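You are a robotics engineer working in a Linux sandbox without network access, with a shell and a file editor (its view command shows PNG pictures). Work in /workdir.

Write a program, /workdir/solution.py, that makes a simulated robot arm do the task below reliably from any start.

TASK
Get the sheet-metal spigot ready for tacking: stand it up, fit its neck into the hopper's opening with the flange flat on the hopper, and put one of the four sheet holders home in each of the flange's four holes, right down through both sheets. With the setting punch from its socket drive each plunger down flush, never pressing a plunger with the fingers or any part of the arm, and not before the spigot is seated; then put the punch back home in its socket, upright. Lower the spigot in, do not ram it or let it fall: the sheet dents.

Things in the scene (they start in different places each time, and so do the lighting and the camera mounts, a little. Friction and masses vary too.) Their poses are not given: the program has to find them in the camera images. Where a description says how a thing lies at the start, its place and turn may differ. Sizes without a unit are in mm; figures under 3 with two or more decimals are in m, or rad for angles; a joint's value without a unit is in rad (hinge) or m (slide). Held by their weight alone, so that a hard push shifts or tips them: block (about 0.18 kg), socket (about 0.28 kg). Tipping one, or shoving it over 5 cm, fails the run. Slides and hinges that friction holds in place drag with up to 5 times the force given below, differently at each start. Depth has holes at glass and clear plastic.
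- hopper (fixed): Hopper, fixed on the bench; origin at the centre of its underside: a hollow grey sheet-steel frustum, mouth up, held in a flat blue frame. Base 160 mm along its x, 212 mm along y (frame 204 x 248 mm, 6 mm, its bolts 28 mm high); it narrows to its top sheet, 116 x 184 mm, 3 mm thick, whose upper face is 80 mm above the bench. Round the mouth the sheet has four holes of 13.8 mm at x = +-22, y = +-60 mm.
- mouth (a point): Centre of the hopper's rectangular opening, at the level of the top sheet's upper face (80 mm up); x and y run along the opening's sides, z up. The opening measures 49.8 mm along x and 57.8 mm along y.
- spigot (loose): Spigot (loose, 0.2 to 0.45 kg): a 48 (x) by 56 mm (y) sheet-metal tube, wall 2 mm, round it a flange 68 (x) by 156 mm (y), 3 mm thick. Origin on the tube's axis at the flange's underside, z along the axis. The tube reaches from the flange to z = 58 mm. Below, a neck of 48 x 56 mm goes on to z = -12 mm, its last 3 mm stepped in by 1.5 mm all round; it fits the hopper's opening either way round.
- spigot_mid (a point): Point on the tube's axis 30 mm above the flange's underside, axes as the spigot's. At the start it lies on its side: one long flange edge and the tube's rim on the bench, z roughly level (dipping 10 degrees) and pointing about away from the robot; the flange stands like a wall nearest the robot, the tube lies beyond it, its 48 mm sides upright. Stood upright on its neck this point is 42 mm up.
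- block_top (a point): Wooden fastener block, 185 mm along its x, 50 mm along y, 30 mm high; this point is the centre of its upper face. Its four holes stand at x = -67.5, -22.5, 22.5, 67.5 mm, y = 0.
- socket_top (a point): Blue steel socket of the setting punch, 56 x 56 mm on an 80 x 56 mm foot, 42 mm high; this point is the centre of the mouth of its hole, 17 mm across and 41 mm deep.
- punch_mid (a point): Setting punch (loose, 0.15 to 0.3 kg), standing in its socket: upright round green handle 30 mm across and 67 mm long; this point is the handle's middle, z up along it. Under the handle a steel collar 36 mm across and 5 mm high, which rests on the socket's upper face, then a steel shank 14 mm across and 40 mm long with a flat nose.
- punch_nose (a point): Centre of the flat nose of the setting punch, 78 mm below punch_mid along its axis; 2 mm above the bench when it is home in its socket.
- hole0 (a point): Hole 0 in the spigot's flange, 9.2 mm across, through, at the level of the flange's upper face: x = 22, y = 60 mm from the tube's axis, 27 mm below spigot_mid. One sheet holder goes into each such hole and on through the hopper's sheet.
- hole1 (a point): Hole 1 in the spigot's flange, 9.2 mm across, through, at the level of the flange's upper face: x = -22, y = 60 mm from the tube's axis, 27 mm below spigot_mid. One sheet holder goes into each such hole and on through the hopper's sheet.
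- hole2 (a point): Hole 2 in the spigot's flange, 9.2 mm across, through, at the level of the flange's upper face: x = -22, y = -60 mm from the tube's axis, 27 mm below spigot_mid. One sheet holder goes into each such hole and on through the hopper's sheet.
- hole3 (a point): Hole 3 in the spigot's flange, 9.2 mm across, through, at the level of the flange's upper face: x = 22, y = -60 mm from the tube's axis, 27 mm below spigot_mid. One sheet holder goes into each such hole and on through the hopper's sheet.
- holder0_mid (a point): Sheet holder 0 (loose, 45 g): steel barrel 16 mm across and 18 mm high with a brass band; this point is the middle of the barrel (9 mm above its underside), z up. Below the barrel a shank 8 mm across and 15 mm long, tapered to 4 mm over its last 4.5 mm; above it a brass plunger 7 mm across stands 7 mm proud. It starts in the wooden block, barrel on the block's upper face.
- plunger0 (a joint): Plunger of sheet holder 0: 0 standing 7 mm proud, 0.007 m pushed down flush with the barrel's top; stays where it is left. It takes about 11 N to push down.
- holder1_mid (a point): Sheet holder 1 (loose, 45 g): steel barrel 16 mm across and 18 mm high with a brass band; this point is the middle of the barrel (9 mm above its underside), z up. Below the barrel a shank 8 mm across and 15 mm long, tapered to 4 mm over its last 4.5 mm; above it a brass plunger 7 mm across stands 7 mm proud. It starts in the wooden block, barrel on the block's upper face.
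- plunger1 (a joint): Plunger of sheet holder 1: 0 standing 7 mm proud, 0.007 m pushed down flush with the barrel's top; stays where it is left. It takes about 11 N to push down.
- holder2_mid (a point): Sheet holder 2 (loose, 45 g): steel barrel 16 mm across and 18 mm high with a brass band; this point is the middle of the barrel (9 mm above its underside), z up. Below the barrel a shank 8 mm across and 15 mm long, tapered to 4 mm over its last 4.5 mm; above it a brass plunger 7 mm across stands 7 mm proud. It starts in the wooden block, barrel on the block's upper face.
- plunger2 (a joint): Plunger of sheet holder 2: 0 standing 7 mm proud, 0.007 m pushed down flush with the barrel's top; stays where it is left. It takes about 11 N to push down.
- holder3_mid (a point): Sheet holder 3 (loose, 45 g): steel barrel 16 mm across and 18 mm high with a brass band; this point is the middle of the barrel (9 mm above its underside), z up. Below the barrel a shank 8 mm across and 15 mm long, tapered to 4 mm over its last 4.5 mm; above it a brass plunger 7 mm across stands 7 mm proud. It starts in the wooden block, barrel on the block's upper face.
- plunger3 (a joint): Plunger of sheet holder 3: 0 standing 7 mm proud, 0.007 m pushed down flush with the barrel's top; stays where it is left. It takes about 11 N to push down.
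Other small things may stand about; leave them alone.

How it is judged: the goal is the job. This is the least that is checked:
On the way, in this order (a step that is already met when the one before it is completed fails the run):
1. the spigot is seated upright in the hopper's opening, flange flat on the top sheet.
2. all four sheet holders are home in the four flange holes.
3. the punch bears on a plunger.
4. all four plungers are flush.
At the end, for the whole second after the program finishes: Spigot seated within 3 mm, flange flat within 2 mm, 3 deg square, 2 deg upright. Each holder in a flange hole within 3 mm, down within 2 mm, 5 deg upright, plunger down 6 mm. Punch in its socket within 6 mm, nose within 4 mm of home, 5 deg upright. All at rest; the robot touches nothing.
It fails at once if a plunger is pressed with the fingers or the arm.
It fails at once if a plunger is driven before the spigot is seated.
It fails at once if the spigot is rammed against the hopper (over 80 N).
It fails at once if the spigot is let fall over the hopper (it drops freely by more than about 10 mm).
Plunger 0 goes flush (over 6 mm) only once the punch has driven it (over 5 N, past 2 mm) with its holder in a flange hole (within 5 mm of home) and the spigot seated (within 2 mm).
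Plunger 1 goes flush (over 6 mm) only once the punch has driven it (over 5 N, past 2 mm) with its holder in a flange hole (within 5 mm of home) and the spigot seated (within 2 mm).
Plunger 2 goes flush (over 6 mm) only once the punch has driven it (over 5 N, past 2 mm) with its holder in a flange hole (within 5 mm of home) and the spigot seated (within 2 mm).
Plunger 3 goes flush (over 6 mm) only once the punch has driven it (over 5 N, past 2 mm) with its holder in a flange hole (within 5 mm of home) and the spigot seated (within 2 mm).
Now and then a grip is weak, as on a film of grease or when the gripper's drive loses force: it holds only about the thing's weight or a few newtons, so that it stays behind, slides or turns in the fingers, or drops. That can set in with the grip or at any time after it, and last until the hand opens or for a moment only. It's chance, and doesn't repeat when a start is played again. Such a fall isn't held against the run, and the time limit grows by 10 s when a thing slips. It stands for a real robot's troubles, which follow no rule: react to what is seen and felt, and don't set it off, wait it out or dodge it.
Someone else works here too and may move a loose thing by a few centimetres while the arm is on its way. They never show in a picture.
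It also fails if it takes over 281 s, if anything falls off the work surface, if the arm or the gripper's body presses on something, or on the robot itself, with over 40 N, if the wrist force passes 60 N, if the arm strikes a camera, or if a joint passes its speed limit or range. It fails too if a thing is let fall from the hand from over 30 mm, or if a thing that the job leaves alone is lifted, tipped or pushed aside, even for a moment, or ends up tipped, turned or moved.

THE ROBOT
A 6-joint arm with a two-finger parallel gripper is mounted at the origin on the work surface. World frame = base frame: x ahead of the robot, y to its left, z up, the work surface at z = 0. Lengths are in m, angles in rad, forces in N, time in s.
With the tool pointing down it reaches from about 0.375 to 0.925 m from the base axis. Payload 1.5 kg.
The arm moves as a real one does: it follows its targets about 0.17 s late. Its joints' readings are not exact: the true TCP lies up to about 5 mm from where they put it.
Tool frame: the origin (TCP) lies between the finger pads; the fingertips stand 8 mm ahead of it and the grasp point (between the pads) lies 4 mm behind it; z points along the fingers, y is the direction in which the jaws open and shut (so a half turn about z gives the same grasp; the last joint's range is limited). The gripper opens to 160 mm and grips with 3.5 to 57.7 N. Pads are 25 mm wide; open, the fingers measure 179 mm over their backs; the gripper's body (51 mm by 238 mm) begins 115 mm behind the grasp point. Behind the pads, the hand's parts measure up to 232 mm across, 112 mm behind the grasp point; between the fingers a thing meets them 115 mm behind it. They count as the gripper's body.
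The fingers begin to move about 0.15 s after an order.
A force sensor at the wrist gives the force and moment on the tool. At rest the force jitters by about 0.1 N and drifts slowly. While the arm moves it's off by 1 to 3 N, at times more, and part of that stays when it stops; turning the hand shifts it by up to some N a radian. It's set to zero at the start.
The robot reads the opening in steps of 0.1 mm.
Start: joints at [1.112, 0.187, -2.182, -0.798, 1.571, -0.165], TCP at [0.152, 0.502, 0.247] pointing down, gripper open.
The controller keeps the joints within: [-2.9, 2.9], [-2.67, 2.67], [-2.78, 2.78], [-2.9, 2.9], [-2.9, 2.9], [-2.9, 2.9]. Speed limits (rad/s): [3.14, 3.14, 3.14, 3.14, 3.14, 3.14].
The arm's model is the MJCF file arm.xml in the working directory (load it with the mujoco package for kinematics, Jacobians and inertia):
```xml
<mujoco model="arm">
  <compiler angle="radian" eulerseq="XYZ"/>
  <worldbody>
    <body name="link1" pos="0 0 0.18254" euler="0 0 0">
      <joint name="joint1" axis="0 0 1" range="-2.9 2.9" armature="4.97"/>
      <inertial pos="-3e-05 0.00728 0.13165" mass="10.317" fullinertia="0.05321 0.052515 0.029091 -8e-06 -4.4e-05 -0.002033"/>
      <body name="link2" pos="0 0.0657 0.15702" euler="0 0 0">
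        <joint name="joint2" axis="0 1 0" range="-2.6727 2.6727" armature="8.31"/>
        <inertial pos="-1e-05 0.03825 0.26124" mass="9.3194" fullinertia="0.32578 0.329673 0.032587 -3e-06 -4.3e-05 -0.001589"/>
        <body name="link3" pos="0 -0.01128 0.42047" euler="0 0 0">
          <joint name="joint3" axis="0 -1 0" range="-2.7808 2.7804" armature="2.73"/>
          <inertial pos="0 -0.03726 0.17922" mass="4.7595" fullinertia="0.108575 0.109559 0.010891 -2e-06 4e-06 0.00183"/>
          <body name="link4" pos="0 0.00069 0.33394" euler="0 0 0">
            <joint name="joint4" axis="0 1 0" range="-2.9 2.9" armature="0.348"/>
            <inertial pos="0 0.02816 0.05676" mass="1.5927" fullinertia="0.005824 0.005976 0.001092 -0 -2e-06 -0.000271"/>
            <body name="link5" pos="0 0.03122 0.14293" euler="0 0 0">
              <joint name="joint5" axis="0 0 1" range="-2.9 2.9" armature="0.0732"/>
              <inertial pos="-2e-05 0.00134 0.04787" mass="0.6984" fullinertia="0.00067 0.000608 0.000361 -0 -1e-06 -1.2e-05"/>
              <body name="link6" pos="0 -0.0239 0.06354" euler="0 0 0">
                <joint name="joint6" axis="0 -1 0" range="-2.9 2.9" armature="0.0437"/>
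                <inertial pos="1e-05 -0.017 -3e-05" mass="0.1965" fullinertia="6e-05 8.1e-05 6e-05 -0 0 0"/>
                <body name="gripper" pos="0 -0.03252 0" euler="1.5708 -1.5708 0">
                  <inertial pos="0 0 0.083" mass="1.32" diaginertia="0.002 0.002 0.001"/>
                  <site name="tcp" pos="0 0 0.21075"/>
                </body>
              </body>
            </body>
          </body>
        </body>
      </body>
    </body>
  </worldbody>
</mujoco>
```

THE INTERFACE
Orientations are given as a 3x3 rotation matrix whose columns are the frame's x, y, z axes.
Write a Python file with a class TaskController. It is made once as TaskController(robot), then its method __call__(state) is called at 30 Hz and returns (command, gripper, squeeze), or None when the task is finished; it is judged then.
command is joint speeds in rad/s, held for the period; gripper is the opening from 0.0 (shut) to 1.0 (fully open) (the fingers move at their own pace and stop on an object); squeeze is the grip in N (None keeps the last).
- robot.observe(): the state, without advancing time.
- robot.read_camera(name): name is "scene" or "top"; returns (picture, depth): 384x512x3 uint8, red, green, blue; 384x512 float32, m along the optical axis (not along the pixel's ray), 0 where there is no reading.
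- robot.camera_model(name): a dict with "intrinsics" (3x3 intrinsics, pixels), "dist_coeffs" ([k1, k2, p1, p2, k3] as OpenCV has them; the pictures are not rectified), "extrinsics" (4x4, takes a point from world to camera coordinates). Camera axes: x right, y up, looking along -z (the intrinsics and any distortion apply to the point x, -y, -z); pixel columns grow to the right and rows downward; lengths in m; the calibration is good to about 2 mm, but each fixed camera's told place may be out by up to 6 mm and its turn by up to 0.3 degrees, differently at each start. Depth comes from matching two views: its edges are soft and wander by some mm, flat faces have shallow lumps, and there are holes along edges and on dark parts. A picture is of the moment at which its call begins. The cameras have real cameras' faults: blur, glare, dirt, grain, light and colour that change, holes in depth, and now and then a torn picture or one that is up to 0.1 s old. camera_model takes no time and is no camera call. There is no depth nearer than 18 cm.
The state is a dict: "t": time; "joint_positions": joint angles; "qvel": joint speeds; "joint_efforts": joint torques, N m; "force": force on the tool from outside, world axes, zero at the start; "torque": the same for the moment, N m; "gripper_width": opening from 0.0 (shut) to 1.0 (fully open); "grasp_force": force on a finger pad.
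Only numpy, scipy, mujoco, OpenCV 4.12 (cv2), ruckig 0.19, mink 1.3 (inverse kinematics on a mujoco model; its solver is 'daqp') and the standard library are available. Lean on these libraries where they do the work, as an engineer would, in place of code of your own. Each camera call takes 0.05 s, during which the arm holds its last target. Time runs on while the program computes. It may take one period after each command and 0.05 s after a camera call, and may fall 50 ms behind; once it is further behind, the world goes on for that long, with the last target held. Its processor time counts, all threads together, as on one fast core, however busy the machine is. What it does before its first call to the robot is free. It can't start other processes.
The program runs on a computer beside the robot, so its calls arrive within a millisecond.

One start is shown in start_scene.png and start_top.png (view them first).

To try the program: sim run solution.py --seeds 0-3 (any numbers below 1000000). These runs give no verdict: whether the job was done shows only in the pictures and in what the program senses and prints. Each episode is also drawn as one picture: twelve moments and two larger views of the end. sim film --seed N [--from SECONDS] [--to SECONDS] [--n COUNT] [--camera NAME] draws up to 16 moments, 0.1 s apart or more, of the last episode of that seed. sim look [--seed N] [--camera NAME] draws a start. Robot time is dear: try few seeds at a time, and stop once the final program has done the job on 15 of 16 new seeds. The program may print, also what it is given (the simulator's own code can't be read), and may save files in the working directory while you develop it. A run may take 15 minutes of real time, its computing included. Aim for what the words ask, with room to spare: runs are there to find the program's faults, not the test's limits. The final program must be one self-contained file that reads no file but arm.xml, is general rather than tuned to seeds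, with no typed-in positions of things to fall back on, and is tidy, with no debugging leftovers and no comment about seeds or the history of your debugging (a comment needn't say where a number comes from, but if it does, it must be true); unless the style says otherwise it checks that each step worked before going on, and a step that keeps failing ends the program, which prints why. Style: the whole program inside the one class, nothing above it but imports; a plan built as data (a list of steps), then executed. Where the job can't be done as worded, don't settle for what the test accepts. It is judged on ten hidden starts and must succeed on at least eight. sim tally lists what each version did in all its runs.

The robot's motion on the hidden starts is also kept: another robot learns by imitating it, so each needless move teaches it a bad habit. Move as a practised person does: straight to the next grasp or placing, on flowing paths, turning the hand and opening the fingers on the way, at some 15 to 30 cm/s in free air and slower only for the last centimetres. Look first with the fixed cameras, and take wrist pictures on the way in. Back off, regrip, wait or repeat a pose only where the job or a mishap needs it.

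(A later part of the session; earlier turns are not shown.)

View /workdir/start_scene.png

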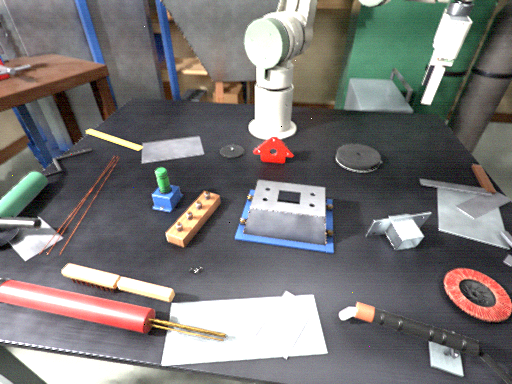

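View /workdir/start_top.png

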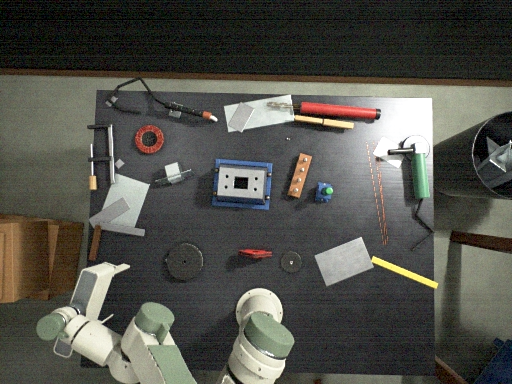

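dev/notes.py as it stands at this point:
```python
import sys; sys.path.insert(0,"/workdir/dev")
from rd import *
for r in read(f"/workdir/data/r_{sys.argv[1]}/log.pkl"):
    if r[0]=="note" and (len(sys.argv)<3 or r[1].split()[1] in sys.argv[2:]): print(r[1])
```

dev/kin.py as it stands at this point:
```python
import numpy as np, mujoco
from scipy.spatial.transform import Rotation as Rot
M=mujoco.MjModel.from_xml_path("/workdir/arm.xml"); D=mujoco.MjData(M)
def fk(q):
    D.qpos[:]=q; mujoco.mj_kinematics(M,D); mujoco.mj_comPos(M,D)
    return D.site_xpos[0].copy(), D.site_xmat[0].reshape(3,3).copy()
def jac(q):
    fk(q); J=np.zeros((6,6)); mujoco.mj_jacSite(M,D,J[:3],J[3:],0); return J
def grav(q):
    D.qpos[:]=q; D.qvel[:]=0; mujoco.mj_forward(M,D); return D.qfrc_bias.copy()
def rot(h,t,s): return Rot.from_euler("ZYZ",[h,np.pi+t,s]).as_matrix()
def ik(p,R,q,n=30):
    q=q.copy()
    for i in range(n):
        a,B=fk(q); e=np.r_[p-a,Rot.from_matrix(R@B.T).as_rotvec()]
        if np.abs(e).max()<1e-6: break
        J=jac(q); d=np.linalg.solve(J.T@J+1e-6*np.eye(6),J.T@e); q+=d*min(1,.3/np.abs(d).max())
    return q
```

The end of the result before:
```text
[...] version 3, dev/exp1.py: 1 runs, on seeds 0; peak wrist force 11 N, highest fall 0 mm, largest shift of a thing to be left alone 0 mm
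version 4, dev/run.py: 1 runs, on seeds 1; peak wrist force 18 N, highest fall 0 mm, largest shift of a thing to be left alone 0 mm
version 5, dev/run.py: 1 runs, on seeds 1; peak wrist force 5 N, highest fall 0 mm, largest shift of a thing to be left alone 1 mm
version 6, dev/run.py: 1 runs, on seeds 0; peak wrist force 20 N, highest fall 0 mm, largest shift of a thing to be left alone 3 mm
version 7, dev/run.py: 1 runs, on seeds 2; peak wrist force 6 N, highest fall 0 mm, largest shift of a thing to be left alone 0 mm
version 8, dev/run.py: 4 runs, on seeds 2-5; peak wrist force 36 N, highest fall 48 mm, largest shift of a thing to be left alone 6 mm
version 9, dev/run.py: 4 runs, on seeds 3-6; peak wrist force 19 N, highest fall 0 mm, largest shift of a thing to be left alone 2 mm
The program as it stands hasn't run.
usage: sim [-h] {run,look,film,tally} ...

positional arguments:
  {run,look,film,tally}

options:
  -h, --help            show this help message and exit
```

```bash
cd /workdir && cat dev/rd.py dev/dips.py dev/tr.py; python dev/notes.py 357ca find moved in_seat inhand lower felt | head -70; python - <<'E'
import sys; sys.path.insert(0,"dev")
from rd import *
import numpy as np
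for rid in ["357ca","3f921"]:
    L=read(f"data/r_{rid}/log.pkl")
    last=None; cams=0; notes=[]
    for r in L:
        if r[0]=="tick":
            t=r[1]["t"]
            if last is not None and t-last>0.034+0.05*cams+0.005: print(rid,"%.2f gap %.3f cams %d"%(last,t-last,cams),notes)
            last=t; cams=0; notes=[]
        elif r[0]=="cam": cams+=1
        elif r[0]=="note": notes.append(r[1].split()[1])
        elif r[0]=="dump": notes.append("D"+r[1])
E
```

```text
import pickle
def read(fn):
    out=[]
    with open(fn,"rb") as f:
        while True:
            try: out.append(pickle.load(f))
            except Exception: return out
import sys,glob; sys.path.insert(0,"dev")
from rd import *
for d in sorted(glob.glob("data/r_*")):
    if len(sys.argv)>1 and d[-5:] not in sys.argv: continue
    cur=[];t0=0;last=None
    for r in read(d+"/log.pkl"):
        if r[0]=="tick": st=r[1]
        if r[0]=="cmd" and r[1] is not None:
            if r[3]!=last: t0=st["t"]; last=r[3]
            if r[3] and st["grasp_force"]<.8*r[1][2]: cur.append((st["t"],st["grasp_force"],r[3],t0,st["gripper_width"]*160))
            elif cur:
                print(d[-5:],cur[0][2],"t %.1f (%.1f after grip) for %.2f s, force %.1f..%.1f w %.1f..%.1f"%(cur[0][0],cur[0][0]-cur[0][3],cur[-1][0]-cur[0][0],min(c[1] for c in cur),max(c[1] for c in cur),min(c[4] for c in cur),max(c[4] for c in cur))); cur=[]
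import sys; sys.path.insert(0,"dev")
from kin import *; from rd import *
np.set_printoptions(precision=2,suppress=True,linewidth=200)
L=read(f"data/r_{sys.argv[1]}/log.pkl"); t0,t1=map(float,sys.argv[2:4]); k=int(sys.argv[4]) if len(sys.argv)>4 else 2; i=0
for r in L:
    if r[0]=="tick": st=r[1]
    if r[0]=="note" and t0<=st["t"]<=t1: print("   ",r[1][:150])
    if r[0]=="cmd" and t0<=st["t"]<=t1 and r[1] is not None:
        i+=1
        if i%k==0:
            p=fk(st["joint_positions"])[0]
            print("%.2f"%st["t"],p*1e3,(fk(r[2])[0]-p)*1e3 if r[2] is not None else st["joint_positions"]*1e3,st["force"],st["torque"],"w %.1f g %.1f"%(st["gripper_width"]*160,st["grasp_force"]))
0.47 find hopper 0.3182993
0.63 find spigot 0.14143258
0.80 find block 0.24481131
0.97 find punch 0.1730685
4.16 moved spigot -0.023627687 0.0186475
4.86 find spigot 0.036384754
6.56 moved spigot 0.008475739 -0.01347956
10.52 inhand spigot 0.03971781 [ -2.93   0.     4.97   0.   -43.15   0.  ]
11.48 lower spigot 1.380 [-1.14  0.01  5.98]
13.34 moved spigot 0.11992131 0.046726793
16.91 inhand spigot 0.016535625 [-1.41 -0.    1.35 -0.   54.76 -0.  ]
18.07 lower spigot 8.546 [-2.13  0.39 11.64]
18.94 lower spigot 8.594 [-1.08  0.56  8.69]
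19.88 lower spigot 8.651 [0.61 0.88 7.56]
21.68 lower spigot -0.152 [ 0.04 -0.74  5.74]
21.68 felt spigot [ 0.11  1.29 -0.15 -0.03  0.    0.01]
24.15 moved block 0.16697532 0.107757926
29.95 lower holder0 -0.089 [-0.5  -0.15  3.83]
29.95 felt holder0 [ 0.06 -0.02 -0.08  0.   -0.   -0.  ]
32.83 moved block 0.22951475 0.1923963
38.62 lower holder1 -0.037 [-0.88 -0.06  3.41]
38.62 felt holder1 [ 0.08 -0.03 -0.03  0.   -0.   -0.  ]
41.58 moved block 0.22615142 0.20101434
46.89 lower holder2 0.020 [-0.5   0.27  3.86]
46.89 felt holder2 [ 0.06 -0.04  0.03 -0.   -0.   -0.  ]
49.14 moved block 0.29165474 0.23076394
54.58 lower holder3 -0.037 [-0.71 -0.1   3.01]
54.58 felt holder3 [ 0.07 -0.05 -0.03 -0.   -0.   -0.  ]
56.36 moved socket 0.21949586 0.035780244
60.17 inhand punch 0.008669041 [ -0.25  -0.    -0.97  -0.   -50.24   0.  ]
62.03 felt punch [  3.98  -1.    -0.35  -3.28 -13.57   0.08]
63.23 inhand punch 0.015780628 [ -0.13   0.     2.23   0.   -31.03  -0.  ]
63.23 moved socket 0.20164111 0.1393015
65.10 felt punch [  4.01  -1.01  -0.29  -3.24 -13.77   0.06]
66.97 inhand punch 0.0046653897 [ -0.32   0.     1.85  -0.   -91.15   0.  ]
68.83 felt punch [  3.71  -1.88  -0.14  -6.39 -13.09   0.15]
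70.10 inhand punch 0.005056247 [ -1.46  -0.     1.19  -0.   -34.73   0.  ]
71.90 felt punch [  3.33  -1.83  -0.03  -6.43 -11.98   0.33]
73.57 inhand punch 0.0059082583 [  -2.14    0.      2.36   -0.   -100.35    0.  ]
73.57 moved socket 0.1476307 0.0475256
75.80 lower punch 0.124 [-0.9   0.56  3.55]
75.80 felt punch [-0.15  0.16  0.13 -0.    0.   -0.  ]
357ca 1.30 gap 0.158 cams 0 []
357ca 1.66 gap 0.175 cams 0 []
357ca 1.83 gap 0.100 cams 0 []
357ca 1.93 gap 0.092 cams 0 ['set_down', 'hop']
357ca 5.03 gap 0.150 cams 0 []
357ca 5.38 gap 0.175 cams 0 []
357ca 5.55 gap 0.108 cams 0 []
357ca 7.86 gap 0.092 cams 0 ['grip', 'offset', 'hop']
357ca 11.72 gap 0.100 cams 0 []
357ca 11.82 gap 0.158 cams 0 ['hop']
357ca 21.88 gap 0.142 cams 0 ['hop']
357ca 25.37 gap 0.150 cams 0 ['grip', 'offset', 'fetched', 'hop']
357ca 30.15 gap 0.208 cams 0 ['hop']
357ca 34.04 gap 0.150 cams 0 ['grip', 'offset', 'fetched', 'hop']
357ca 38.83 gap 0.250 cams 0 ['hop']
357ca 47.09 gap 0.150 cams 0 ['hop']
357ca 50.36 gap 0.083 cams 0 ['grip', 'offset', 'fetched', 'hop']
357ca 54.77 gap 0.150 cams 0 ['hop']
357ca 57.77 gap 0.092 cams 0 ['grip', 'offset', 'fetched', 'hop']
3f921 1.33 gap 0.200 cams 0 ['hop']
3f921 4.77 gap 0.133 cams 0 ['grip', 'offset', 'fetched', 'hop']
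3f921 10.33 gap 0.108 cams 0 ['hop']
3f921 13.96 gap 0.175 cams 0 ['grip', 'offset', 'fetched', 'hop']
3f921 20.00 gap 0.117 cams 0 ['hop']
3f921 23.60 gap 0.158 cams 0 ['grip', 'offset', 'fetched', 'hop']
3f921 28.56 gap 0.192 cams 0 ['hop']
3f921 37.33 gap 0.125 cams 0 ['hop']
3f921 45.67 gap 0.125 cams 0 ['hop']
3f921 48.65 gap 0.100 cams 0 ['grip', 'offset', 'fetched', 'hop']
```

```bash
cd /workdir && cat > dev/speed.py <<'E'
import sys; sys.path.insert(0,"dev")
from kin import *; from rd import *
import cv2
L=read(f"data/r_{sys.argv[1]}/log.pkl")
T=[];P=[];W=[];F=[]
for r in L:
    if r[0]=="tick": T.append(r[1]["t"]); P.append(fk(r[1]["joint_positions"])[0].copy()); W.append(r[1]["gripper_width"]); F.append(r[1]["force"])
T=np.array(T);P=np.array(P);W=np.array(W)
V=np.linalg.norm(P[2:]-P[:-2],axis=1)/(T[2:]-T[:-2])
rows=int(T[-1]//28)+1
im=np.full((rows*260,1500,3),255,np.uint8)
def pl(t,y,col):
    for k in range(rows):
        m=(t>=28*k)&(t<28*k+28)
        pts=np.c_[(t[m]-28*k)*52+30,k*260+245-y[m]*500].astype(np.int32)
        cv2.polylines(im,[pts],False,col,1,cv2.LINE_AA)
for k in range(rows):
    for v in (0,.1,.2,.3,.4): cv2.line(im,(30,int(k*260+245-v*500)),(1490,int(k*260+245-v*500)),(220,220,220)); cv2.putText(im,"%.1f"%v,(0,int(k*260+245-v*500)),0,.4,(0,0,0))
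    for s in range(0,28,2): cv2.putText(im,str(s+28*k),(30+s*52,k*260+258),0,.4,(0,0,0))
pl(T[1:-1],V,(0,0,255)); pl(T,P[:,2],(255,0,0)); pl(T,W*.16,(0,150,0))
cv2.imwrite("out/a.png",im)
E
python dev/speed.py c2b2f
```

View /workdir/out/a.png

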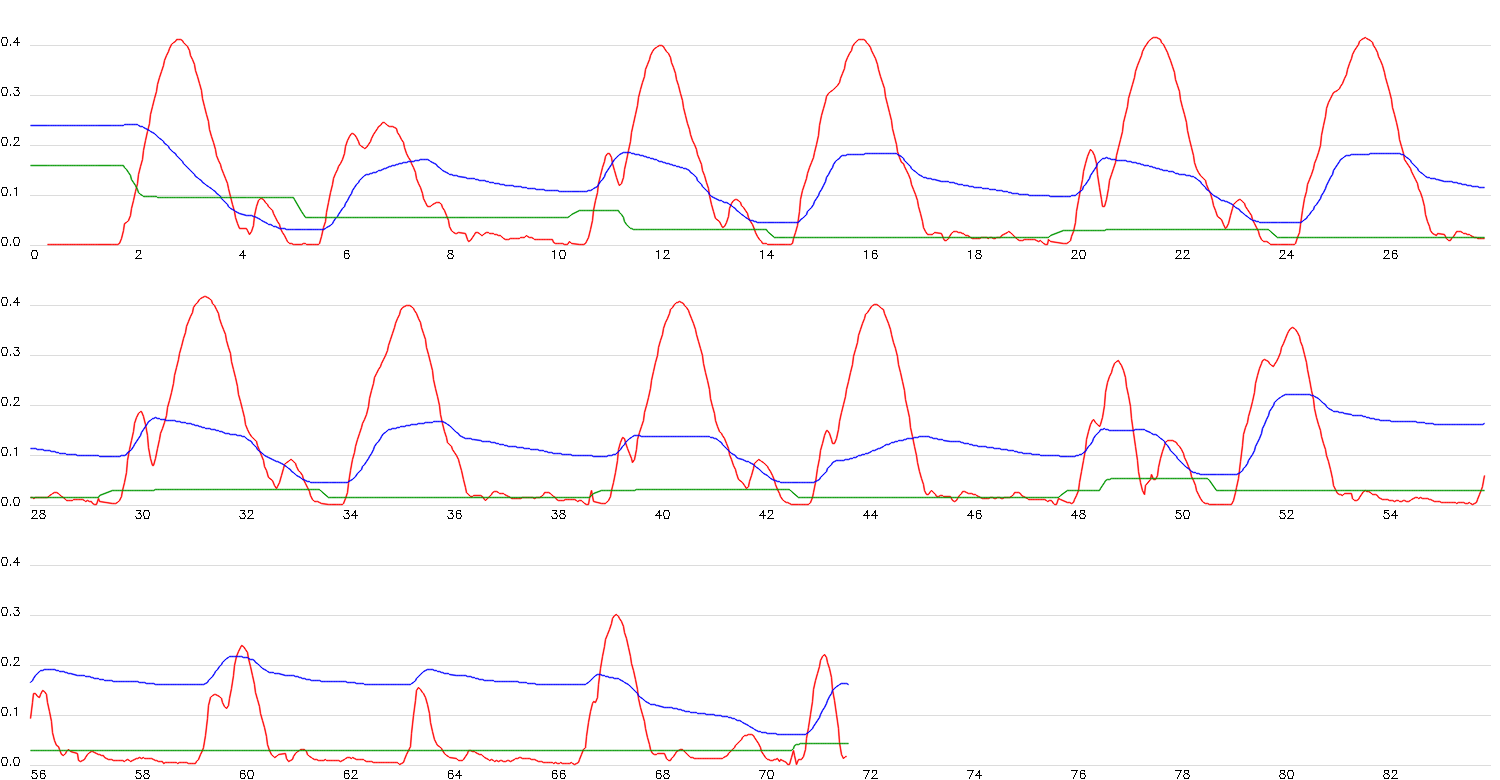

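```bash
cd /workdir && python dev/dips.py; sed 's#data/r_\*#data/old/*#' dev/dips.py > /tmp/d.py; python /tmp/d.py; ls data/old; python dev/notes.py 3f921 lower felt moved inhand in_seat | tail -22
```

```text
3f921 holder0 t 16.7 (2.7 after grip) for 0.03 s, force 3.5..6.2 w 15.0..15.2
3a5b0 holder1 t 15.2 (0.8 after grip) for 0.10 s, force 3.2..11.1 w 14.9..15.2
3a5b0 holder0 t 24.8 (0.3 after grip) for 0.23 s, force 4.6..7.1 w 12.4..15.0
59e45 holder0 t 22.1 (2.7 after grip) for 0.10 s, force 3.5..14.9 w 14.8..15.0
c2b2f spigot t 5.4 (0.2 after grip) for 0.43 s, force 17.1..37.5 w 54.7..55.9
c2b2f holder3 t 26.4 (0.1 after grip) for 0.40 s, force 0.0..3.4 w 13.4..15.2
r_357ca
r_3a5b0
r_59e45
r_c2b2f
31.42 moved block 0.29756397 0.24735354
37.10 lower holder2 0.066 [-0.77  0.06  2.8 ]
37.10 felt holder2 [ 0.08 -0.01  0.07  0.   -0.   -0.  ]
39.79 moved block 0.2960693 0.2318279
45.44 lower holder3 0.102 [-0.54  0.11  3.05]
45.44 felt holder3 [ 0.08 -0.01  0.1   0.   -0.   -0.  ]
47.23 moved socket 0.2857434 0.050566323
51.12 inhand punch 0.019334078 [ -1.63   0.     0.55   0.   -28.87   0.  ]
53.22 felt punch [  4.09  -1.24  -0.14  -4.49 -15.27   0.09]
54.48 inhand punch 0.005369626 [-0.54  0.    0.54 -0.   -8.79  0.  ]
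54.48 moved socket 0.23826185 0.083715186
56.48 felt punch [  4.09  -1.28   0.06  -4.22 -14.95   0.05]
58.32 inhand punch 0.0036119893 [ 0.84  0.    3.75 -0.   -8.51  0.  ]
60.35 felt punch [  3.7   -1.93  -0.24  -6.86 -13.64   0.3 ]
61.55 inhand punch 0.0100969225 [ 0.74  0.    0.28  0.    7.15 -0.  ]
63.68 felt punch [  4.07  -1.73  -0.15  -7.34 -15.08   0.67]
65.42 inhand punch 0.007866308 [  0.07  -0.     0.67   0.   -24.01  -0.  ]
65.42 moved socket 0.19158703 0.06783129
66.38 lower punch 39.366 [-0.99  0.7   5.96]
67.28 lower punch 39.654 [-0.97  0.74  6.98]
69.48 lower punch 0.040 [-0.48  0.53  3.46]
69.48 felt punch [-2.28  0.6   0.05  0.01 -0.   -0.  ]
```

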